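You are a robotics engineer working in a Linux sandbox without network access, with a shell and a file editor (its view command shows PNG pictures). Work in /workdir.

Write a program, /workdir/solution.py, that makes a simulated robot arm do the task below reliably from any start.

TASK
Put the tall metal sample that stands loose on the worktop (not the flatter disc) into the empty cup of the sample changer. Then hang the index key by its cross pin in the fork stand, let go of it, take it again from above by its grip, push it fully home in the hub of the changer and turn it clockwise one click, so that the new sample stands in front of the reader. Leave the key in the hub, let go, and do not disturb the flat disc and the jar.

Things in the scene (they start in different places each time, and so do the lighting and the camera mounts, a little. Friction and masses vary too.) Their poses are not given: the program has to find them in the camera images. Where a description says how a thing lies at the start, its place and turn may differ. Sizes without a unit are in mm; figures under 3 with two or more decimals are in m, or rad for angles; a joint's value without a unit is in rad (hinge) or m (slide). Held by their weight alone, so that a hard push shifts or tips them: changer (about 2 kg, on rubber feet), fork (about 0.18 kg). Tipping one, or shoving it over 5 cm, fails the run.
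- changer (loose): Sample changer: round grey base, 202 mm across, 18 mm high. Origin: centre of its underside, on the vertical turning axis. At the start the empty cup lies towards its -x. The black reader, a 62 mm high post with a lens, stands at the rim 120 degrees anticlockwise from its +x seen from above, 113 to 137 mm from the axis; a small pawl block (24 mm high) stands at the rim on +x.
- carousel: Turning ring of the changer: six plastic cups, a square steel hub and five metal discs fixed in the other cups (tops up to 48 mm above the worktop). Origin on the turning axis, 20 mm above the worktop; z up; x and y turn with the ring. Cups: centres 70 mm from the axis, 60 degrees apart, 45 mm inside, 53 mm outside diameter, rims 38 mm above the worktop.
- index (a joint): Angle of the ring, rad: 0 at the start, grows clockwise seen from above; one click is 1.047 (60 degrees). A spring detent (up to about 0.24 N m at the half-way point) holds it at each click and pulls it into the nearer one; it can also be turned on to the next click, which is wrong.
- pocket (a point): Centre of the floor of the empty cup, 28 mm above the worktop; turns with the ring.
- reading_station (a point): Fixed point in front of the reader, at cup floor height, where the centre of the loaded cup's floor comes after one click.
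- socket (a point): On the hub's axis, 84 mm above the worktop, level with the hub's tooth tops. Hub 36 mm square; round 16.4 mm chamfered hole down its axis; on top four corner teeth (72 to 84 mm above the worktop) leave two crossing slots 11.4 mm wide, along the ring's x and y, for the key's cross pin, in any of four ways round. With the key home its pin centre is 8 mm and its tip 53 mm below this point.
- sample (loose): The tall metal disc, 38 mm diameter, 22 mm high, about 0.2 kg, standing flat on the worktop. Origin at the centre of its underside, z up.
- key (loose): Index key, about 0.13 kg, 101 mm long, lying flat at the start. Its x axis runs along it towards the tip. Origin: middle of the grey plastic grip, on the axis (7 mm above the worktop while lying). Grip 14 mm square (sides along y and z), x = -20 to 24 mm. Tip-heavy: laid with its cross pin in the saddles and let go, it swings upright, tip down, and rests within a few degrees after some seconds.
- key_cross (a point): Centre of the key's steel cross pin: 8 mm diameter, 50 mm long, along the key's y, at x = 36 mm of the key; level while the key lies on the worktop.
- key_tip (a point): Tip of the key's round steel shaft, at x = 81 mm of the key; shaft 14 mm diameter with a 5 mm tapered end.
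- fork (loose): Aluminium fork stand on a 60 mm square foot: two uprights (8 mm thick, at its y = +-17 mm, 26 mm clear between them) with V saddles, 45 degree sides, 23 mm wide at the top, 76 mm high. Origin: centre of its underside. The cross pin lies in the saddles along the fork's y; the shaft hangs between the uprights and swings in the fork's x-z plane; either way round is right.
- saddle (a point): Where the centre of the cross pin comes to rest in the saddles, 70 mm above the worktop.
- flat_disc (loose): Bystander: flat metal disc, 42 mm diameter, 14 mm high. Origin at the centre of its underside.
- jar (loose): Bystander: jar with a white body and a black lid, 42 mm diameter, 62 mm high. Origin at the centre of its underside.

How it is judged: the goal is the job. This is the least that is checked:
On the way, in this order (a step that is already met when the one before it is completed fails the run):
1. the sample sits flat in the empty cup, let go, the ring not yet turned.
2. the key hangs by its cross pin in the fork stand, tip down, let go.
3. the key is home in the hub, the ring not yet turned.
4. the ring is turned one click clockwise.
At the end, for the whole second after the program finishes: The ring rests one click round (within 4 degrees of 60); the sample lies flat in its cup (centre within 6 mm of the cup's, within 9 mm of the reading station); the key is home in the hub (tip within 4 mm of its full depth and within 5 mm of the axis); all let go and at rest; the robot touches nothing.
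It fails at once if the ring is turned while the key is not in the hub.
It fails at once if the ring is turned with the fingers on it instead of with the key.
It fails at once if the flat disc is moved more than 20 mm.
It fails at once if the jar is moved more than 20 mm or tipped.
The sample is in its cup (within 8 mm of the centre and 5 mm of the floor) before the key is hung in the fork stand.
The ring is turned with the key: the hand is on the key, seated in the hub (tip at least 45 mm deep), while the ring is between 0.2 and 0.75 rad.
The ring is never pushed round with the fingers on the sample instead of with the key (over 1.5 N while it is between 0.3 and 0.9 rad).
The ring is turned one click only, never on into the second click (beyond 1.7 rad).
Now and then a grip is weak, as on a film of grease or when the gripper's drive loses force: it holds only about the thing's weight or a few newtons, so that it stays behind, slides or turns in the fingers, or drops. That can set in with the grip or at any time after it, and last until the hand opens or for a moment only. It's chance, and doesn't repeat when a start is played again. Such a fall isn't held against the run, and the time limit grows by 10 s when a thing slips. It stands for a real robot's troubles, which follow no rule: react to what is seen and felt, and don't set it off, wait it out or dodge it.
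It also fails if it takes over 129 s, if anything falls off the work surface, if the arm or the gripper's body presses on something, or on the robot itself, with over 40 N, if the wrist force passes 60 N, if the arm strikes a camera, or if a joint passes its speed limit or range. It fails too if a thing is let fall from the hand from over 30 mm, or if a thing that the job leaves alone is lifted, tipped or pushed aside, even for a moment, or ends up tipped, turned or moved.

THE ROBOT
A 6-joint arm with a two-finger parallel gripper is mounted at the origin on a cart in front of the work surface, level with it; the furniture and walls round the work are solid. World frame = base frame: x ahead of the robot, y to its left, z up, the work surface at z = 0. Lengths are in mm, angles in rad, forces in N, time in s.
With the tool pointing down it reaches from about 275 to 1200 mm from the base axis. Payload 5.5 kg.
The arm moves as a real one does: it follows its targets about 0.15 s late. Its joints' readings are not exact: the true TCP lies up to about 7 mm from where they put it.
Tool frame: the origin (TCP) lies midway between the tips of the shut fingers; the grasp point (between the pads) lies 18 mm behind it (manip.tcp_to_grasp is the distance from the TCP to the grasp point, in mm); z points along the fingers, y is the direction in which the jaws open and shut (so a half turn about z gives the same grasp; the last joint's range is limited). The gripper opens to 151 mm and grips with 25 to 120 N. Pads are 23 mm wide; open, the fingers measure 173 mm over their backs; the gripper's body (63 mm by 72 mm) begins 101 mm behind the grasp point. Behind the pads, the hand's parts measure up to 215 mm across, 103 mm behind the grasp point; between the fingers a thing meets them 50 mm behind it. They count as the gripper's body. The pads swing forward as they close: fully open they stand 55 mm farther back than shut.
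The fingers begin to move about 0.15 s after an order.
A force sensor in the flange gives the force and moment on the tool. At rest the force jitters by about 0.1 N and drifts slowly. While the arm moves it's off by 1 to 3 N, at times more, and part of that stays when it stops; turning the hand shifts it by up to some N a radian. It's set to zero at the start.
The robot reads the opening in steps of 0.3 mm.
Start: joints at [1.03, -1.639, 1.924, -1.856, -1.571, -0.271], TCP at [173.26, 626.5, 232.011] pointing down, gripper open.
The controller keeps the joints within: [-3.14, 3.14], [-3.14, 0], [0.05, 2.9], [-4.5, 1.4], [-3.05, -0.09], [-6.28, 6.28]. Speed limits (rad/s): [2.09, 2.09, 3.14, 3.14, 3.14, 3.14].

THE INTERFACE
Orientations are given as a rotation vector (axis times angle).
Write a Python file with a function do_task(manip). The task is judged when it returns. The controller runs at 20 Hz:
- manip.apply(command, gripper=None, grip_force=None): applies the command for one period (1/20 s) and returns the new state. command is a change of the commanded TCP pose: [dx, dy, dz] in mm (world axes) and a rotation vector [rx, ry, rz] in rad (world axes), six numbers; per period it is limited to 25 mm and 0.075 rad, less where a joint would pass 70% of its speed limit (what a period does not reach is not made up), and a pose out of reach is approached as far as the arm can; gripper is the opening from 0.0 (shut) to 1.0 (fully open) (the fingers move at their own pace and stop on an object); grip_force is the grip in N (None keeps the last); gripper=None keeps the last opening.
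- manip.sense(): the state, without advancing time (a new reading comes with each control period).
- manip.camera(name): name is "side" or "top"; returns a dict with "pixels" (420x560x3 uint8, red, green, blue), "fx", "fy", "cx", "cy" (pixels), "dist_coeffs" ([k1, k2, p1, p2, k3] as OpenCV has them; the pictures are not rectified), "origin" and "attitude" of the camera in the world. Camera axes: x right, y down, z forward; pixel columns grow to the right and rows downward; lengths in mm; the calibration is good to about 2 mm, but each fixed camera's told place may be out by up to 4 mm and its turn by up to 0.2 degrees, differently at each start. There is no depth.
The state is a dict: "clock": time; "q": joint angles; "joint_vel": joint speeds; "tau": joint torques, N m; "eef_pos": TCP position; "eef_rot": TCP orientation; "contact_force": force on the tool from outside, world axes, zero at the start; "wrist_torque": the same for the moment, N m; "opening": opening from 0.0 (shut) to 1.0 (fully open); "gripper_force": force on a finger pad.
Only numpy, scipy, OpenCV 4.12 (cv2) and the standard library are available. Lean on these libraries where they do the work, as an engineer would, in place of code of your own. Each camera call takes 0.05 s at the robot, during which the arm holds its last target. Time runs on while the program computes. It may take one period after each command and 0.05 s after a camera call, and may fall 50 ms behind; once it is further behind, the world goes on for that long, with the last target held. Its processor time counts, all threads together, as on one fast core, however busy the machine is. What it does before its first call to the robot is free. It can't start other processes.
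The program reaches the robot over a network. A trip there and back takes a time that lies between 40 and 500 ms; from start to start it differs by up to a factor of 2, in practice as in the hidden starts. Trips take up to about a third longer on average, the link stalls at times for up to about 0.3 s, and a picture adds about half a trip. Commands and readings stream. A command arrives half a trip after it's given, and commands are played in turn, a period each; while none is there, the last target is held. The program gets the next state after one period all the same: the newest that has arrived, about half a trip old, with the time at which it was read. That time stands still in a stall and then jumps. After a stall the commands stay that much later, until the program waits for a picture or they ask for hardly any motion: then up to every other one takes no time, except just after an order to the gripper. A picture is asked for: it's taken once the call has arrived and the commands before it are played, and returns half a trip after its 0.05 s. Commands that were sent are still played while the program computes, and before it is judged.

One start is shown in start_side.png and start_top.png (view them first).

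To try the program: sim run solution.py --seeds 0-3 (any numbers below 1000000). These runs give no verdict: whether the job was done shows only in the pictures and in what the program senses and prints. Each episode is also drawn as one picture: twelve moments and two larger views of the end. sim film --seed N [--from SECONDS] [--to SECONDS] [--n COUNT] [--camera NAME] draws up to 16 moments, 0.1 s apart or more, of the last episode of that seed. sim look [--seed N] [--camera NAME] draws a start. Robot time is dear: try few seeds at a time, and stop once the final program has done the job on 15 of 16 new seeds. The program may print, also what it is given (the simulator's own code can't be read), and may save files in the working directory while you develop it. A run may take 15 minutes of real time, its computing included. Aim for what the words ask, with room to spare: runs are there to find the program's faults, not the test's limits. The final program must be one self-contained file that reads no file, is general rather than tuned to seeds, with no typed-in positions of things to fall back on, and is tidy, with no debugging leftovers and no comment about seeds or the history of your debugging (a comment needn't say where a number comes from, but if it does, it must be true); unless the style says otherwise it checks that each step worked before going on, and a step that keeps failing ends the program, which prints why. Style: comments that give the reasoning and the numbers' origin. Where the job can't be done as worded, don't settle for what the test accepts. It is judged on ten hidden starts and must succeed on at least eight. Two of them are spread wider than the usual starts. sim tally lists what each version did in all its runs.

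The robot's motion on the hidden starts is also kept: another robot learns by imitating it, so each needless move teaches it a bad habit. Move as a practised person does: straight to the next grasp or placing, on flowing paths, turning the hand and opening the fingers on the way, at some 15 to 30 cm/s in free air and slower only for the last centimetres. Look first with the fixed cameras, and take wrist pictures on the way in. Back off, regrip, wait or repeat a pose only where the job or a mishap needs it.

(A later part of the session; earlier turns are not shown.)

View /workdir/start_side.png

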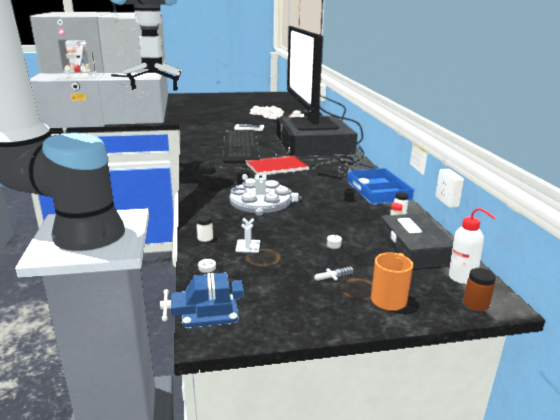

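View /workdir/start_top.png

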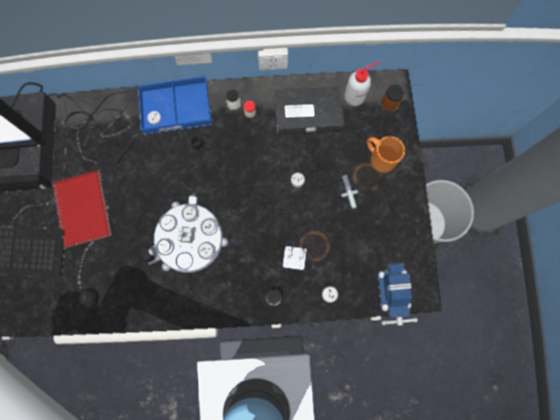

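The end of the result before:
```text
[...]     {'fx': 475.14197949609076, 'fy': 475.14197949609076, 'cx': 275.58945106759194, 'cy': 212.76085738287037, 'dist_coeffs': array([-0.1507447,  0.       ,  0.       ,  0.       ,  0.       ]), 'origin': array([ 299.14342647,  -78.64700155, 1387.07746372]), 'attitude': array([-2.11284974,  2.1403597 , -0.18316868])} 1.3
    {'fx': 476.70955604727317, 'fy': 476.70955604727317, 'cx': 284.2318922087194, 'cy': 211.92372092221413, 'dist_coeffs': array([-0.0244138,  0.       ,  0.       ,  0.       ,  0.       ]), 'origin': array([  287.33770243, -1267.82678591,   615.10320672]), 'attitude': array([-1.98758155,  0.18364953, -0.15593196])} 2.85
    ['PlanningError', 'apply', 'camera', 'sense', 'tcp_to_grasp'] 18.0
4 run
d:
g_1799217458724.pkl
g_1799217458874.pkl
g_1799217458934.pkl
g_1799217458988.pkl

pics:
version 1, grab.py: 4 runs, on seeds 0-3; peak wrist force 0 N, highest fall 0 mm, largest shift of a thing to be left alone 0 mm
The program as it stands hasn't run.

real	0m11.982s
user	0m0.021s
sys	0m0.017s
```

```bash
cd /workdir; cat > v.py <<'E'
import pickle,glob,cv2,numpy as np
fs=sorted(glob.glob('d/g_*.pkl'))
T=[];S=[]
for f in fs[:4]:
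    d=pickle.load(open(f,'rb'))
    t=d['top'][0]['pixels'];s=d['side'][0]['pixels']
    print(np.std(t.astype(float)-d['top'][1]['pixels']))
    T.append(cv2.resize(t[130:340,120:420,::-1],None,fx=3.3,fy=3.3,interpolation=cv2.INTER_CUBIC))
    S.append(cv2.resize(s[140:330,150:420,::-1],None,fx=3.7,fy=3.7,interpolation=cv2.INTER_CUBIC))
cv2.imwrite('T.png',np.vstack([np.hstack(T[:2]),np.hstack(T[2:])]))
cv2.imwrite('S.png',np.vstack([np.hstack(S[:2]),np.hstack(S[2:])]))
E
python3 v.py; sim look --seed 0; sim look --seed 0 --camera top; ls pics
```

View /workdir/T.png

View /workdir/S.png

```text
1.0529389905673845
1.0472025575441029
1.0393927085552774
1.0484553388409794
picture: /workdir/pics/look_1.png
picture: /workdir/pics/look_2.png
look_1.png
look_2.png
```

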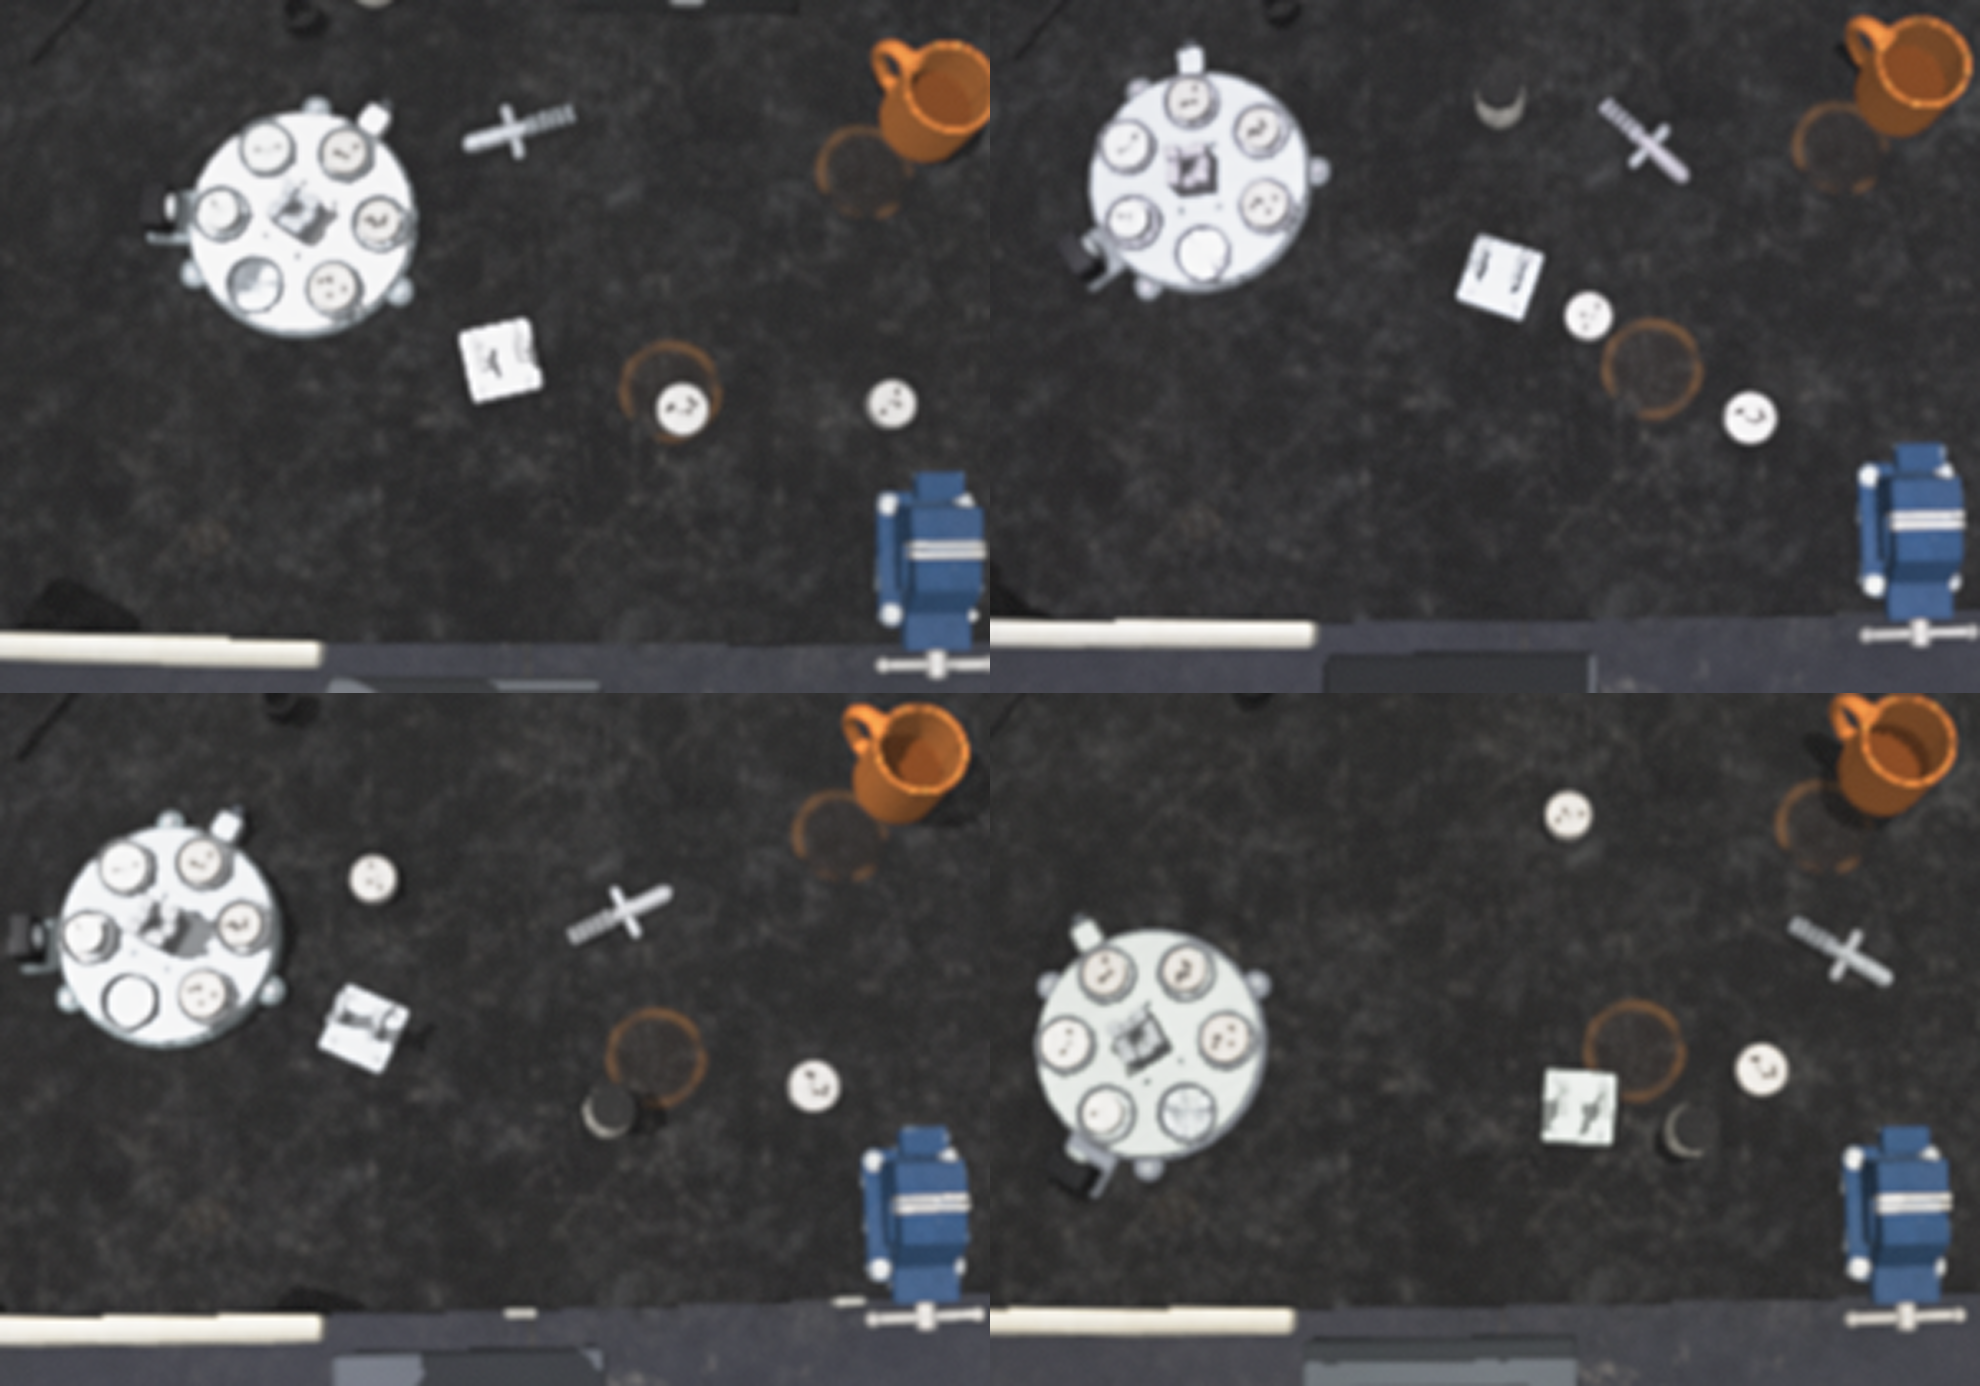

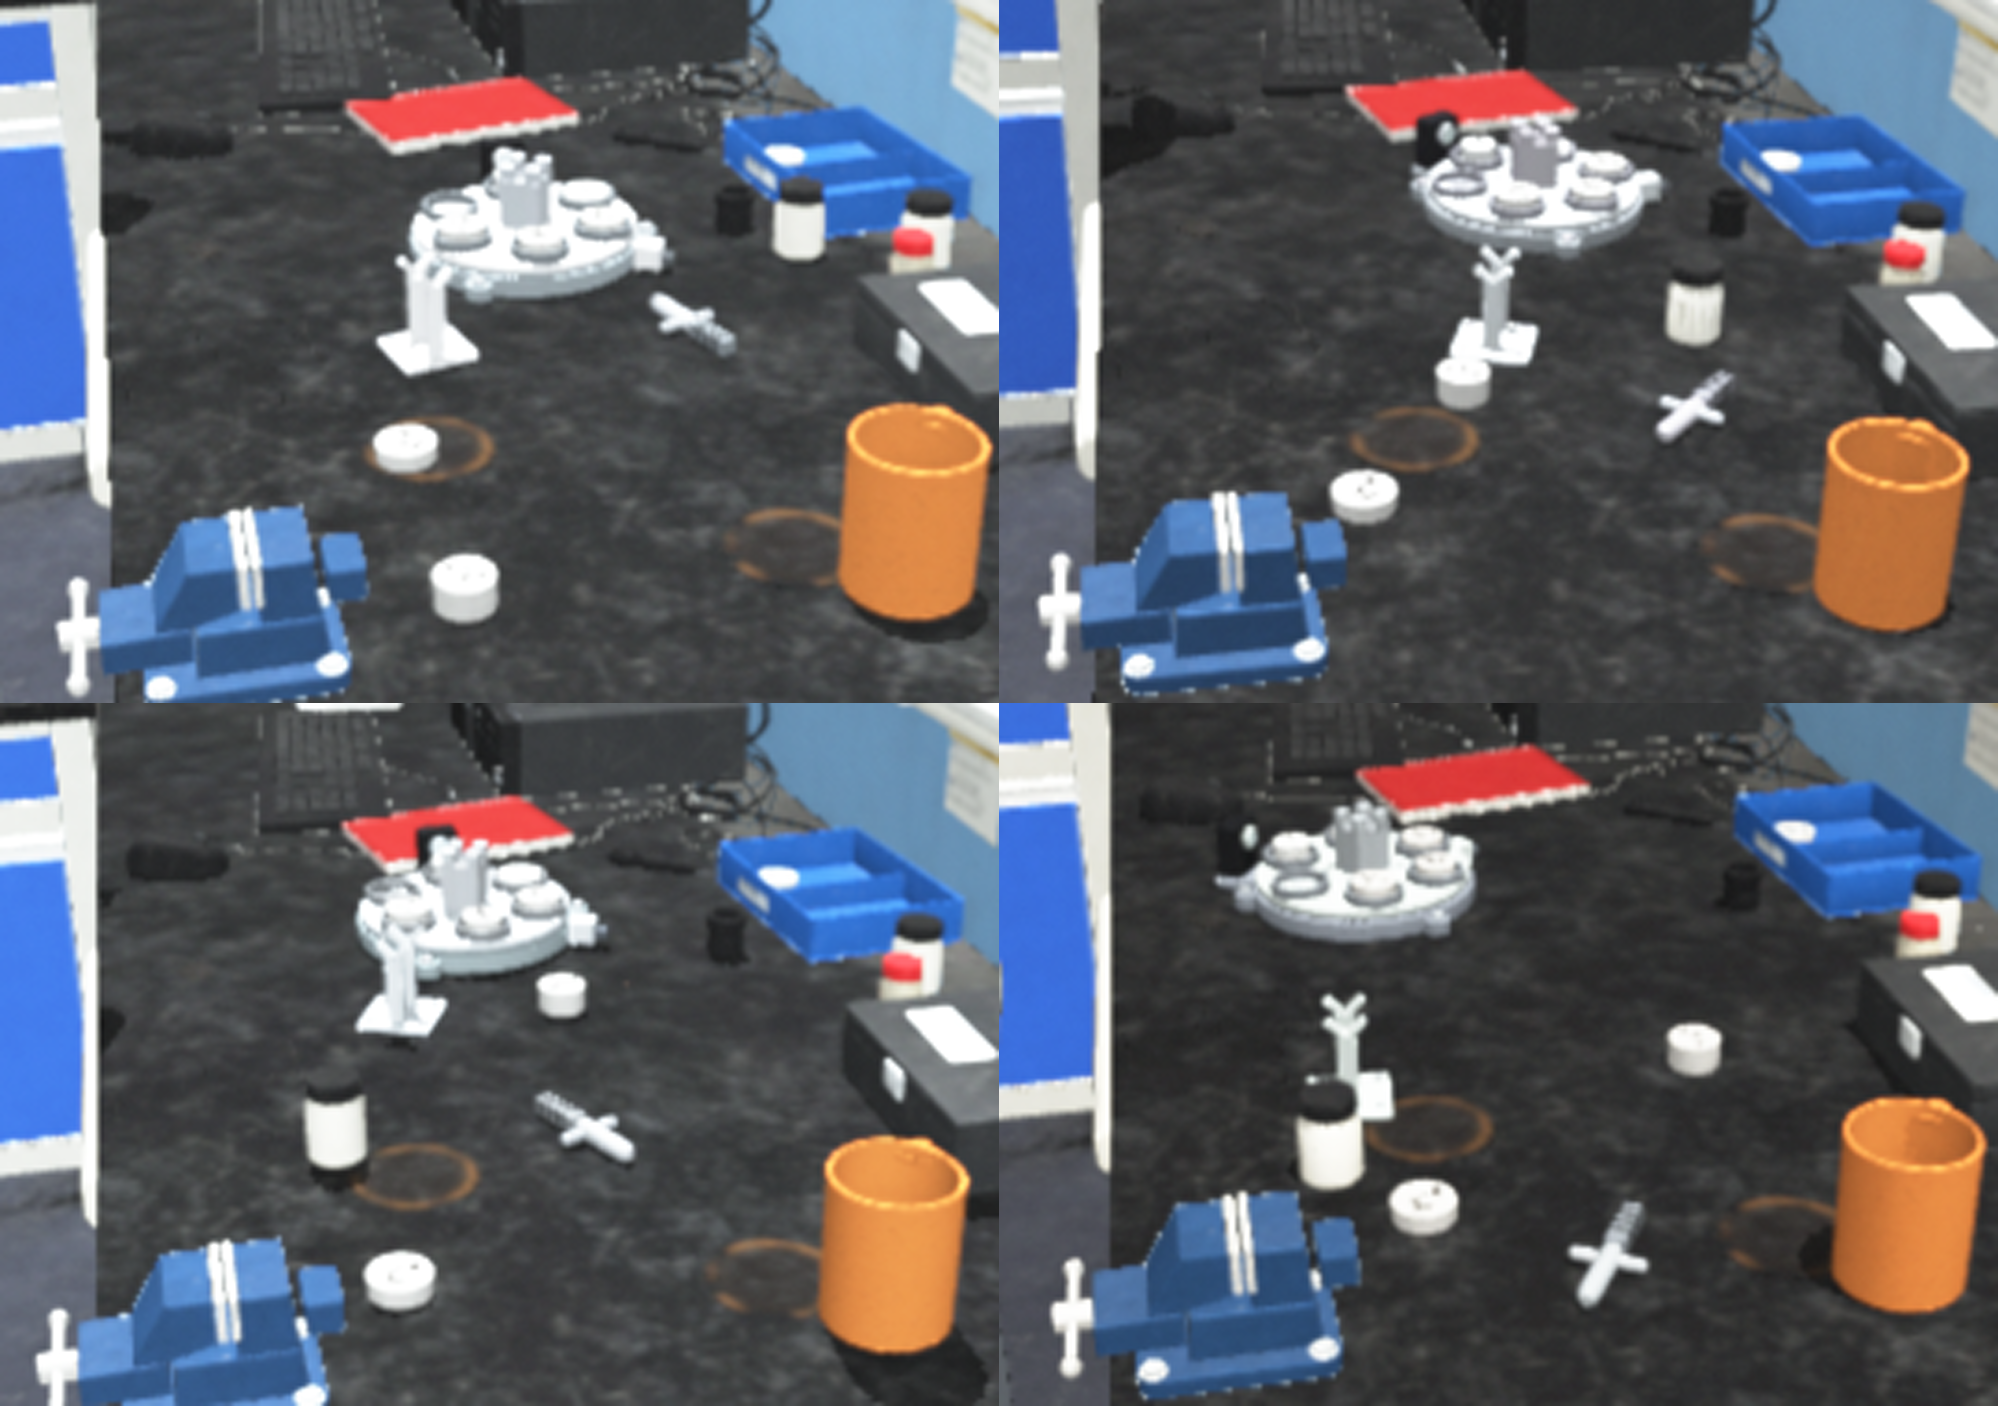

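```bash
cd /workdir; cat > ex1.py <<'E'
import pickle,time,os,numpy as np
from scipy.spatial.transform import Rotation as R
def down(y): return R.from_euler('z',y)*R.from_euler('x',np.pi)
def do_task(m):
    s=m.sense(); log=[]; pics=[]
    st={'p':s['eef_pos'].copy(),'r':R.from_rotvec(s['eef_rot'])}
    def step(d,g=None):
        s=m.apply(d,gripper=g); st['p']=st['p']+d[:3]; log.append(dict(s,cmd=st['p'].copy(),g=g)); return s
    def go(p,y,g=None,v=250):
        d=np.array(p)-st['p']; dr=(down(y)*st['r'].inv()).as_rotvec(); st['r']=down(y)
        n=int(max(np.linalg.norm(d)/v,np.linalg.norm(dr)/.7,.5)*20)+1
        u=np.linspace(0,1,n+1); u=3*u*u-2*u**3
        for k in np.diff(u): step(np.r_[d*k,dr*k],g)
    def wait(n,g=None):
        for _ in range(n): s=step(np.zeros(6),g)
        return s
    def pic():
        wait(8); a=m.camera('top');b=m.camera('side'); pics.append(dict(top=a,side=b,s=m.sense())); print(m.sense()['eef_pos']-st['p'],m.sense()['q'],m.sense()['contact_force'])
    pic()
    go([430,100,150],0,1.);pic()
    go([430,-150,100],0,.5);pic()
    go([600,-200,60],np.pi/2,.5);pic()
    go([700,-100,60],0,.5);pic()
    go([430,-30,60],np.pi/2,.25);pic()
    go([430,100,12],np.pi/2,0);wait(15);pic()
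    f0=wait(5)['contact_force']
    for i in range(200):
        s=step(np.array([0,0,-.15,0,0,0]))
        if s['contact_force'][2]-f0[2]>6: break
    wait(10)
    go([430,100,40],np.pi/2,0)
    wait(30,1.);wait(30,.3)
    pickle.dump(dict(log=log,pics=pics),open('/workdir/d/e1.pkl','wb'))
E
sim run ex1.py --seeds 0
cat > v2.py <<'E'
import pickle,cv2,numpy as np
d=pickle.load(open('d/e1.pkl','rb'))
P=d['pics'][1:]
for n,sl in (('top',np.s_[100:380,120:440]),('side',np.s_[20:300,110:430])):
    I=[cv2.resize(p[n]['pixels'][sl][:,:,::-1],None,fx=2.1,fy=2.1,interpolation=cv2.INTER_CUBIC) for p in P]
    cv2.imwrite(n+'.png',np.vstack([np.hstack(I[:3]),np.hstack(I[3:])]))
np.set_printoptions(precision=2,suppress=True,linewidth=200)
for s in d['log'][-125:]: print(round(s['clock'],2),s['cmd'][2].round(2),s['eef_pos'],s['contact_force'],s['wrist_torque'],s['g'],round(s['opening']*151,1),s['gripper_force'])
E
python3 v2.py
```

View /workdir/top.png

View /workdir/side.png

```text
seed 0: stopped at 25.81 s: the force at the wrist passed 60 N (25.81 s)
  peaks (forces smoothed over 0.04 s; joint_speed as a share of its limit): {'wrist_N': 60.37, 'joint_speed': 0.41}
  printed:
    [-0.00495536  0.00248706 -0.003941  ] [ 1.03000239 -1.63869447  1.92420735 -1.8562966  -1.57079836 -0.27099775] [-0.02570238 -0.01604818 -0.15263215]
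    [0.00079946 0.00163018 0.0075351 ] [-0.17661899 -1.99596964  2.33454786 -1.90939268 -1.57080129 -0.17661252] [ 5.65196254 -6.21429482 -0.37941517]
    [0.00244047 0.00665331 0.00687829] [-0.72766613 -1.91826295  2.386301   -2.03884707 -1.5707898  -0.72765906] [ 5.41283164 -5.77197531 -0.00731164]
    [-0.00524058  0.00897648 -0.00223176] [-0.60045703 -1.53043469  2.15467515 -2.19501798 -1.57079452 -2.17124489] [-2.27320432  0.40984709  0.23480677]
    [-0.00183018  0.00879708  0.00096697] [-0.39051053 -1.41199634  2.0207504  -2.17954892 -1.57080046 -0.39051631] [ 5.16203723 -6.50921581 -0.0375252 ]
    [ 0.15459633 -0.05528965  0.12659021] [-0.48516879 -1.92772201  2.47169634 -2.11509075 -1.57074854 -2.0559712 ] [-1.53492033  0.57913014  0.60774487]
    [0.00630952 0.00806727 0.0086545 ] [-0.17661859 -1.82769131  2.51463303 -2.25774939 -1.57078342 -1.74741064] [-2.04817856  0.18598149  0.28078251]
seed 0 drawn, picture: /workdir/pics/film_5_0.png
1 run
Traceback (most recent call last):
  File "/workdir/v2.py", line 2, in <module>
    d=pickle.load(open('d/e1.pkl','rb'))
                  ~~~~^^^^^^^^^^^^^^^^^
FileNotFoundError: [Errno 2] No such file or directory: 'd/e1.pkl'
```

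```text
The path /workdir/top.png does not exist. Please provide a valid path.
```

```text
The path /workdir/side.png does not exist. Please provide a valid path.
```

View /workdir/pics/film_5_0.png

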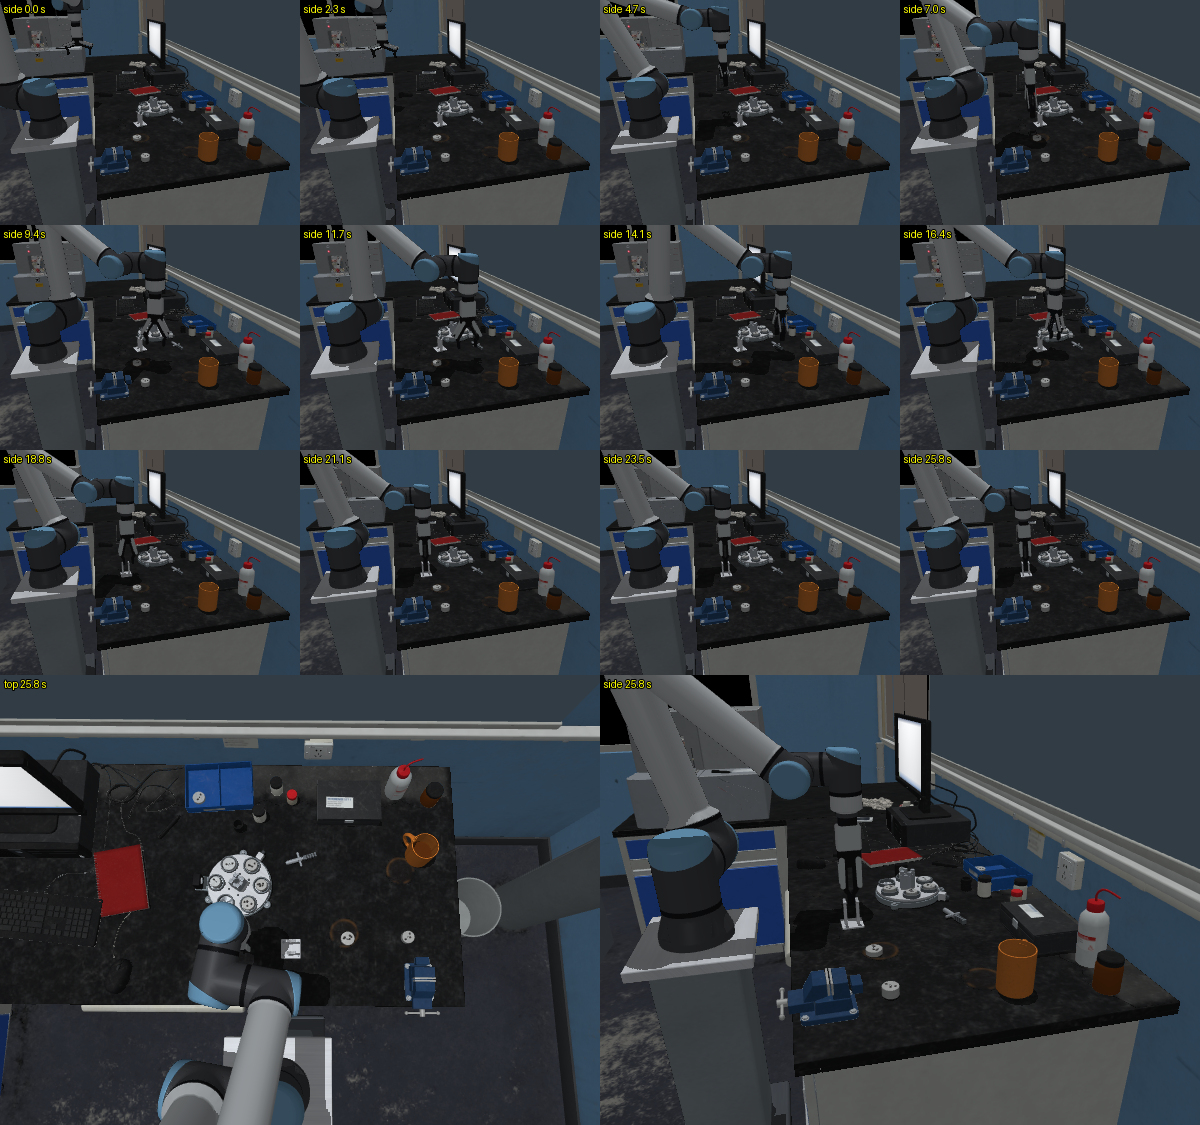

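```bash
cd /workdir; python3 - <<'E'
s=open('ex1.py').read()
s=s.replace("go([430,100,12],np.pi/2,0);wait(15);pic()","go([430,100,9],np.pi/2,0);wait(15);pic();pickle.dump(dict(log=log,pics=pics),open('/workdir/d/e1.pkl','wb'))")
s=s.replace("-.15,","-.04,").replace("range(200)","range(400)").replace(">6: break",">2: break").replace("    wait(10)\n","    print('touch',s['eef_pos'])\n")
open('ex1.py','w').write(s)
E
sim run ex1.py --seeds 0; sed -i 's/-125:/-105:/' v2.py; python3 v2.py
```

View /workdir/top.png

View /workdir/side.png

```text
seed 0: ran (35.54 s)
  peaks (forces smoothed over 0.04 s; joint_speed as a share of its limit): {'wrist_N': 14.04, 'joint_speed': 0.41}
  printed:
    [-0.00495536  0.00248706 -0.003941  ] [ 1.03000239 -1.63869447  1.92420735 -1.8562966  -1.57079836 -0.27099775] [-0.02570238 -0.01604818 -0.15263215]
    [0.00079946 0.00163018 0.0075351 ] [-0.17661899 -1.99596964  2.33454786 -1.90939268 -1.57080129 -0.17661252] [ 5.65196254 -6.21429482 -0.37941517]
    [0.00244047 0.00665331 0.00687829] [-0.72766613 -1.91826295  2.386301   -2.03884707 -1.5707898  -0.72765906] [ 5.41283164 -5.77197531 -0.00731164]
    [-0.00524058  0.00897648 -0.00223176] [-0.60045703 -1.53043469  2.15467515 -2.19501798 -1.57079452 -2.17124489] [-2.27320432  0.40984709  0.23480677]
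    [-0.00183018  0.00879708  0.00096697] [-0.39051053 -1.41199634  2.0207504  -2.17954892 -1.57080046 -0.39051631] [ 5.16203723 -6.50921581 -0.0375252 ]
    [ 0.15459633 -0.05528965  0.12659021] [-0.48516879 -1.92772201  2.47169634 -2.11509075 -1.57074854 -2.0559712 ] [-1.53492033  0.57913014  0.60774487]
    [0.00637369 0.00803285 0.00877347] [-0.17661863 -1.82236093  2.51798997 -2.26643668 -1.57078344 -1.74741089] [-2.06674948  0.20388483  0.29307254]
    touch [430.07980219  99.99973023   2.37295265]
seed 0 drawn, picture: /workdir/pics/film_6_0.png
1 run
28.71 3.24 [429.99 100.     3.62] [-2.03  0.35  0.04] [-0.    0.05  0.  ] None 0.0 0.0
28.77 3.2 [429.99 100.01   3.59] [-2.12  0.6   0.12] [ 0.01  0.05 -0.  ] None 0.0 0.0
28.81 3.16 [429.99 100.01   3.58] [-1.99  0.56  0.47] [0.   0.05 0.  ] None 0.0 0.0
28.85 3.12 [430.   100.01   3.57] [-1.85  0.43  0.17] [-0.    0.06  0.  ] None 0.0 0.0
28.93 3.08 [430.   100.01   3.54] [-2.02  0.25  0.42] [-0.    0.05 -0.  ] None 0.0 0.0
28.98 3.04 [430.   100.01   3.49] [-2.    0.65  0.22] [-0.01  0.06  0.  ] None 0.0 0.0
29.02 3.0 [430.   100.01   3.43] [-1.83  0.47  0.66] [-0.    0.05 -0.01] None 0.0 0.0
29.08 2.96 [429.99 100.01   3.34] [-2.15  0.32  0.43] [-0.    0.06  0.01] None -0.0 0.0
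29.12 2.92 [430.  100.    3.3] [-1.87  0.32  0.44] [-0.    0.06  0.01] None 0.0 0.0
29.16 2.88 [430.   100.     3.26] [-1.71 -0.06  0.47] [-0.01  0.06  0.  ] None 0.0 0.0
29.21 2.84 [430.   100.01   3.22] [-2.03  0.16  0.17] [-0.01  0.06  0.01] None 0.0 0.0
29.25 2.8 [429.99 100.01   3.18] [-2.39  0.35  0.25] [-0.01  0.05 -0.  ] None 0.0 0.0
29.31 2.76 [430.   100.02   3.14] [-2.16  0.27  0.4 ] [-0.01  0.05 -0.  ] None 0.0 0.0
29.36 2.72 [430.   100.     3.11] [-2.02  0.07  0.3 ] [-0.01  0.06 -0.  ] None 0.0 0.0
29.43 2.68 [430.   100.01   3.05] [-2.15  0.3   0.26] [-0.01  0.06  0.01] None 0.0 0.0
29.48 2.64 [430.   100.01   3.01] [-1.91  0.2   0.3 ] [-0.02  0.04  0.01] None 0.0 0.0
29.52 2.6 [430.   100.01   2.98] [-2.11  0.35 -0.03] [-0.02  0.06  0.01] None -0.0 0.0
29.57 2.56 [430.   100.01   2.94] [-2.3   0.16  0.05] [-0.01  0.05  0.01] None 0.0 0.0
29.6 2.52 [430.   100.01   2.92] [-2.18  0.18  0.04] [-0.02  0.06 -0.  ] None 0.0 0.0
29.63 2.48 [430.   100.01   2.89] [-2.23  0.13 -0.13] [-0.02  0.05 -0.  ] None -0.0 0.0
29.71 2.44 [430.   100.01   2.83] [-1.97  0.25  0.03] [-0.01  0.05 -0.  ] None 0.0 0.0
29.77 2.4 [430.   100.01   2.79] [-1.99  0.35 -0.05] [-0.02  0.06  0.01] None -0.0 0.0
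29.83 2.36 [430.   100.01   2.73] [-2.19  0.39 -0.07] [-0.    0.06  0.01] None -0.0 0.0
29.86 2.32 [430.   100.01   2.71] [-1.81  0.54  0.15] [-0.    0.05  0.01] None 0.0 0.0
29.92 2.28 [430.   100.     2.67] [-2.11  0.59  0.08] [-0.01  0.05  0.  ] None 0.0 0.0
29.94 2.24 [430.   100.01   2.65] [-2.06  0.51 -0.05] [-0.01  0.06  0.01] None 0.0 0.0
29.98 2.2 [430.   100.01   2.61] [-1.74  0.59  0.27] [-0.    0.06  0.  ] None 0.0 0.0
30.06 2.16 [429.99 100.01   2.54] [-2.    0.44  0.34] [-0.01  0.05 -0.  ] None -0.0 0.0
30.11 2.12 [430.   100.     2.51] [-2.12  0.06  0.1 ] [-0.02  0.05  0.  ] None -0.0 0.0
30.15 2.08 [430.   100.01   2.48] [-2.23  0.17  0.36] [-0.    0.06  0.  ] None 0.0 0.0
30.15 2.04 [430.   100.01   2.48] [-2.23  0.17  0.36] [-0.    0.06  0.  ] None 0.0 0.0
30.15 2.0 [430.   100.01   2.48] [-2.23  0.17  0.36] [-0.    0.06  0.  ] None 0.0 0.0
30.15 1.96 [430.   100.01   2.48] [-2.23  0.17  0.36] [-0.    0.06  0.  ] None 0.0 0.0
30.38 1.92 [430.08 100.     2.37] [-3.02  0.72  3.51] [0.11 0.52 0.02] None -0.0 1.6780874772393872
30.42 2.81 [430.1  100.     2.37] [-3.5   0.69  4.5 ] [0.14 0.73 0.  ] 0 -0.0 2.1977912919101072
30.48 5.24 [430.11 100.     2.36] [-4.07  0.77  5.54] [0.16 0.91 0.01] 0 -0.0 2.650315335783233
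30.51 8.87 [430.12 100.     2.36] [-4.36  0.72  5.52] [0.16 0.97 0.  ] 0 -0.0 2.7618736190066784
30.56 13.36 [430.13  99.99   2.35] [-5.04  0.66  7.01] [0.19 1.2  0.  ] 0 -0.0 3.393022706377451
30.62 18.37 [430.16  99.99   2.33] [-6.38  0.83 10.06] [ 0.27  1.77 -0.01] 0 -0.0 4.937962870244519
30.68 23.55 [430.18  99.99   2.32] [-7.47  1.09 12.59] [ 0.34  2.29 -0.  ] 0 -0.0 6.18179409088043
30.73 28.56 [430.21  99.98   2.32] [-8.05  1.19 13.77] [0.38 2.56 0.01] 0 -0.0 6.737309212912805
30.77 33.05 [430.1 100.    2.4] [-3.6   0.88  2.6 ] [0.09 0.71 0.  ] 0 -0.0 1.3442994046135937
30.82 36.68 [429.94 100.02   2.91] [-1.88  0.33 -0.18] [-0.    0.06 -0.01] 0 -0.0 0.0
30.88 39.11 [429.84 100.03   4.38] [-2.59  0.22 -0.48] [-0.02  0.07  0.01] 0 -0.0 0.0
30.93 40.0 [429.79 100.04   6.86] [-2.23 -0.1  -0.57] [0.   0.07 0.  ] 0 -0.0 0.0
30.98 40.0 [429.82 100.03  10.27] [-2.49  0.15 -0.26] [-0.02  0.05 -0.  ] 1.0 0.0 0.0
31.02 40.0 [429.87 100.03  13.65] [-2.49  0.54 -0.74] [-0.01  0.05 -0.01] 1.0 -0.0 0.0
31.07 40.0 [429.95 100.01  18.15] [-2.83  0.05 -0.29] [-0.01  0.06  0.01] 1.0 0.0 0.0
31.09 40.0 [429.99 100.01  20.49] [-2.09  0.   -0.08] [-0.    0.05 -0.  ] 1.0 -0.0 0.0
31.17 40.0 [430.11  99.98  27.37] [-2.26  0.57 -0.48] [-0.01  0.05  0.01] 1.0 0.0 0.0
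31.21 40.0 [430.19  99.98  30.77] [-2.01  0.32  0.5 ] [-0.01  0.04  0.  ] 1.0 0.0 0.0
31.27 40.0 [430.25  99.97  35.07] [-1.98  1.25 -0.49] [-0.    0.04 -0.  ] 1.0 0.0 0.0
31.3 40.0 [430.27  99.97  36.26] [-2.04  1.07  0.14] [-0.01  0.05  0.01] 1.0 0.0 0.0
31.35 40.0 [430.27  99.97  37.95] [-2.11  0.16  0.37] [-0.01  0.06  0.  ] 1.0 0.0 0.0
31.43 40.0 [430.18  99.98  39.21] [-2.29 -0.08 -0.18] [-0.01  0.05 -0.  ] 1.0 3.8 0.0
31.48 40.0 [430.12  99.99  39.59] [-2.16  0.42 -0.04] [-0.01  0.05 -0.  ] 1.0 11.7 0.0
31.51 40.0 [430.09 100.    39.73] [-2.42  0.56  0.07] [-0.    0.07 -0.  ] 1.0 17.1 0.0
31.57 40.0 [430.07  99.99  39.9 ] [-2.53  0.08 -0.15] [-0.    0.07  0.01] 1.0 27.5 0.0
31.62 40.0 [430.03 100.    39.94] [-2.48  0.38 -0.04] [-0.    0.07  0.01] 1.0 35.8 0.0
31.68 40.0 [430.02 100.01  39.98] [-2.36  0.36 -0.03] [-0.01  0.06  0.  ] 1.0 44.9 0.0
31.7 40.0 [430.01 100.    39.98] [-2.15  0.36 -0.18] [-0.01  0.06  0.  ] 1.0 47.8 0.0
31.75 40.0 [430.01 100.01  39.99] [-2.4   0.53 -0.19] [-0.01  0.06  0.01] 1.0 55.7 0.0
31.82 40.0 [430.   100.01  40.  ] [-2.11  0.31  0.07] [-0.01  0.06 -0.  ] 1.0 66.4 0.0
31.82 40.0 [430.   100.01  40.  ] [-2.11  0.31  0.07] [-0.01  0.06 -0.  ] 1.0 66.4 0.0
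31.82 40.0 [430.   100.01  40.  ] [-2.11  0.31  0.07] [-0.01  0.06 -0.  ] 1.0 66.4 0.0
31.82 40.0 [430.   100.01  40.  ] [-2.11  0.31  0.07] [-0.01  0.06 -0.  ] 1.0 66.4 0.0
32.02 40.0 [430.   100.    40.01] [-2.36  0.33  0.06] [-0.01  0.07  0.  ] 1.0 99.7 0.0
32.08 40.0 [430.   100.01  40.  ] [-2.2   0.38 -0.03] [-0.    0.07  0.  ] 1.0 109.2 0.0
32.12 40.0 [429.99 100.01  40.  ] [-2.44  0.48  0.17] [-0.01  0.08  0.  ] 1.0 114.5 0.0
32.18 40.0 [430.   100.01  40.  ] [-2.21  0.18  0.22] [-0.    0.07  0.  ] 1.0 125.0 0.0
32.21 40.0 [429.99 100.    39.99] [-2.17  0.3   0.02] [-0.01  0.07  0.01] 1.0 128.8 0.0
32.23 40.0 [429.99 100.01  39.99] [-2.14  0.4  -0.25] [-0.    0.06 -0.  ] 1.0 132.6 0.0
32.32 40.0 [430.   100.01  40.  ] [-2.14  0.31 -0.2 ] [-0.    0.07 -0.  ] 1.0 143.3 0.0
32.37 40.0 [430.   100.    40.01] [-2.43  0.39 -0.18] [-0.01  0.06  0.  ] 1.0 148.4 0.0
32.41 40.0 [430.01 100.    40.02] [-2.24  0.62  0.09] [-0.    0.05 -0.  ] 1.0 150.9 0.0
32.46 40.0 [430.01 100.01  40.01] [-2.22  0.45 -0.22] [-0.    0.06  0.  ] 0.3 150.9 0.0
32.52 40.0 [430. 100.  40.] [-2.08  0.45 -0.23] [-0.01  0.06  0.  ] 0.3 150.9 0.0
32.57 40.0 [430.   100.    40.01] [-2.33  0.46 -0.16] [-0.01  0.04 -0.01] 0.3 150.9 0.0
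32.62 40.0 [430.01 100.    40.01] [-2.35  0.39 -0.55] [-0.01  0.05 -0.  ] 0.3 150.9 0.0
32.68 40.0 [430.   100.01  40.  ] [-2.23  0.16 -0.18] [-0.01  0.05  0.  ] 0.3 150.9 0.0
32.73 40.0 [430.   100.01  40.01] [-2.21  0.33 -0.12] [-0.02  0.06  0.01] 0.3 150.9 0.0
32.77 40.0 [430.   100.01  40.  ] [-2.16  0.37 -0.07] [ 0.    0.06 -0.01] 0.3 150.9 0.0
32.79 40.0 [430.   100.01  40.  ] [-2.47  0.18 -0.13] [-0.01  0.06 -0.  ] 0.3 150.9 0.0
32.88 40.0 [430.   100.01  40.  ] [-2.15  0.28 -0.31] [-0.01  0.06 -0.  ] 0.3 150.9 0.0
32.9 40.0 [430.   100.01  40.  ] [-2.05  0.36 -0.54] [-0.01  0.02  0.01] 0.3 150.3 0.0
32.98 40.0 [430.   100.01  40.01] [-2.35  0.38 -0.21] [-0.    0.06  0.01] 0.3 143.0 0.0
33.0 40.0 [430.   100.01  40.01] [-2.21  0.25 -0.04] [-0.01  0.05  0.  ] 0.3 139.9 0.0
33.05 40.0 [429.99 100.01  40.  ] [-2.2   0.36 -0.08] [0.   0.06 0.  ] 0.3 133.2 0.0
33.12 40.0 [430.   100.01  40.  ] [-2.17  0.4  -0.11] [-0.01  0.06 -0.  ] 0.3 123.1 0.0
33.13 40.0 [430.   100.01  40.  ] [-2.08  0.37 -0.38] [-0.01  0.06  0.01] 0.3 120.2 0.0
33.23 40.0 [430. 100.  40.] [-2.15  0.31 -0.19] [-0.01  0.07  0.01] 0.3 103.5 0.0
33.27 40.0 [430.   100.01  40.  ] [-1.98  0.31 -0.37] [-0.01  0.05 -0.  ] 0.3 93.3 0.0
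33.33 40.0 [430.   100.01  40.  ] [-2.08  0.31 -0.48] [-0.    0.04  0.01] 0.3 83.5 0.0
33.38 40.0 [430.   100.01  40.  ] [-2.09  0.46 -0.38] [-0.01  0.05  0.  ] 0.3 75.3 0.0
33.43 40.0 [430.   100.    40.01] [-1.94  0.14 -0.16] [-0.01  0.04 -0.  ] 0.3 65.8 0.0
33.45 40.0 [430.   100.01  40.  ] [-2.28  0.48 -0.27] [-0.01  0.05  0.01] 0.3 63.3 0.0
33.5 40.0 [430.   100.01  40.  ] [-2.03  0.28 -0.1 ] [-0.    0.05 -0.  ] 0.3 55.4 0.0
33.57 40.0 [429.99 100.01  40.  ] [-2.13  0.42 -0.26] [-0.    0.06  0.  ] 0.3 45.9 0.0
33.62 40.0 [429.99 100.01  40.  ] [-2.22  0.25 -0.33] [-0.01  0.05 -0.  ] 0.3 45.2 0.0
33.67 40.0 [430.   100.01  40.  ] [-2.05  0.29 -0.11] [-0.01  0.06  0.  ] 0.3 45.2 0.0
33.72 40.0 [430.   100.01  40.  ] [-1.92  0.34 -0.15] [-0.01  0.04 -0.  ] 0.3 45.2 0.0
33.77 40.0 [430.   100.01  40.  ] [-2.03  0.33 -0.12] [-0.01  0.06  0.01] 0.3 45.2 0.0
33.82 40.0 [430.   100.01  40.  ] [-2.14  0.27 -0.16] [-0.01  0.05  0.  ] 0.3 45.2 0.0
33.88 40.0 [429.99 100.    40.  ] [-2.22  0.25 -0.38] [-0.01  0.06  0.01] 0.3 45.2 0.0
33.93 40.0 [430.   100.01  40.01] [-2.51  0.35 -0.32] [-0.    0.06  0.  ] 0.3 45.2 0.0
```

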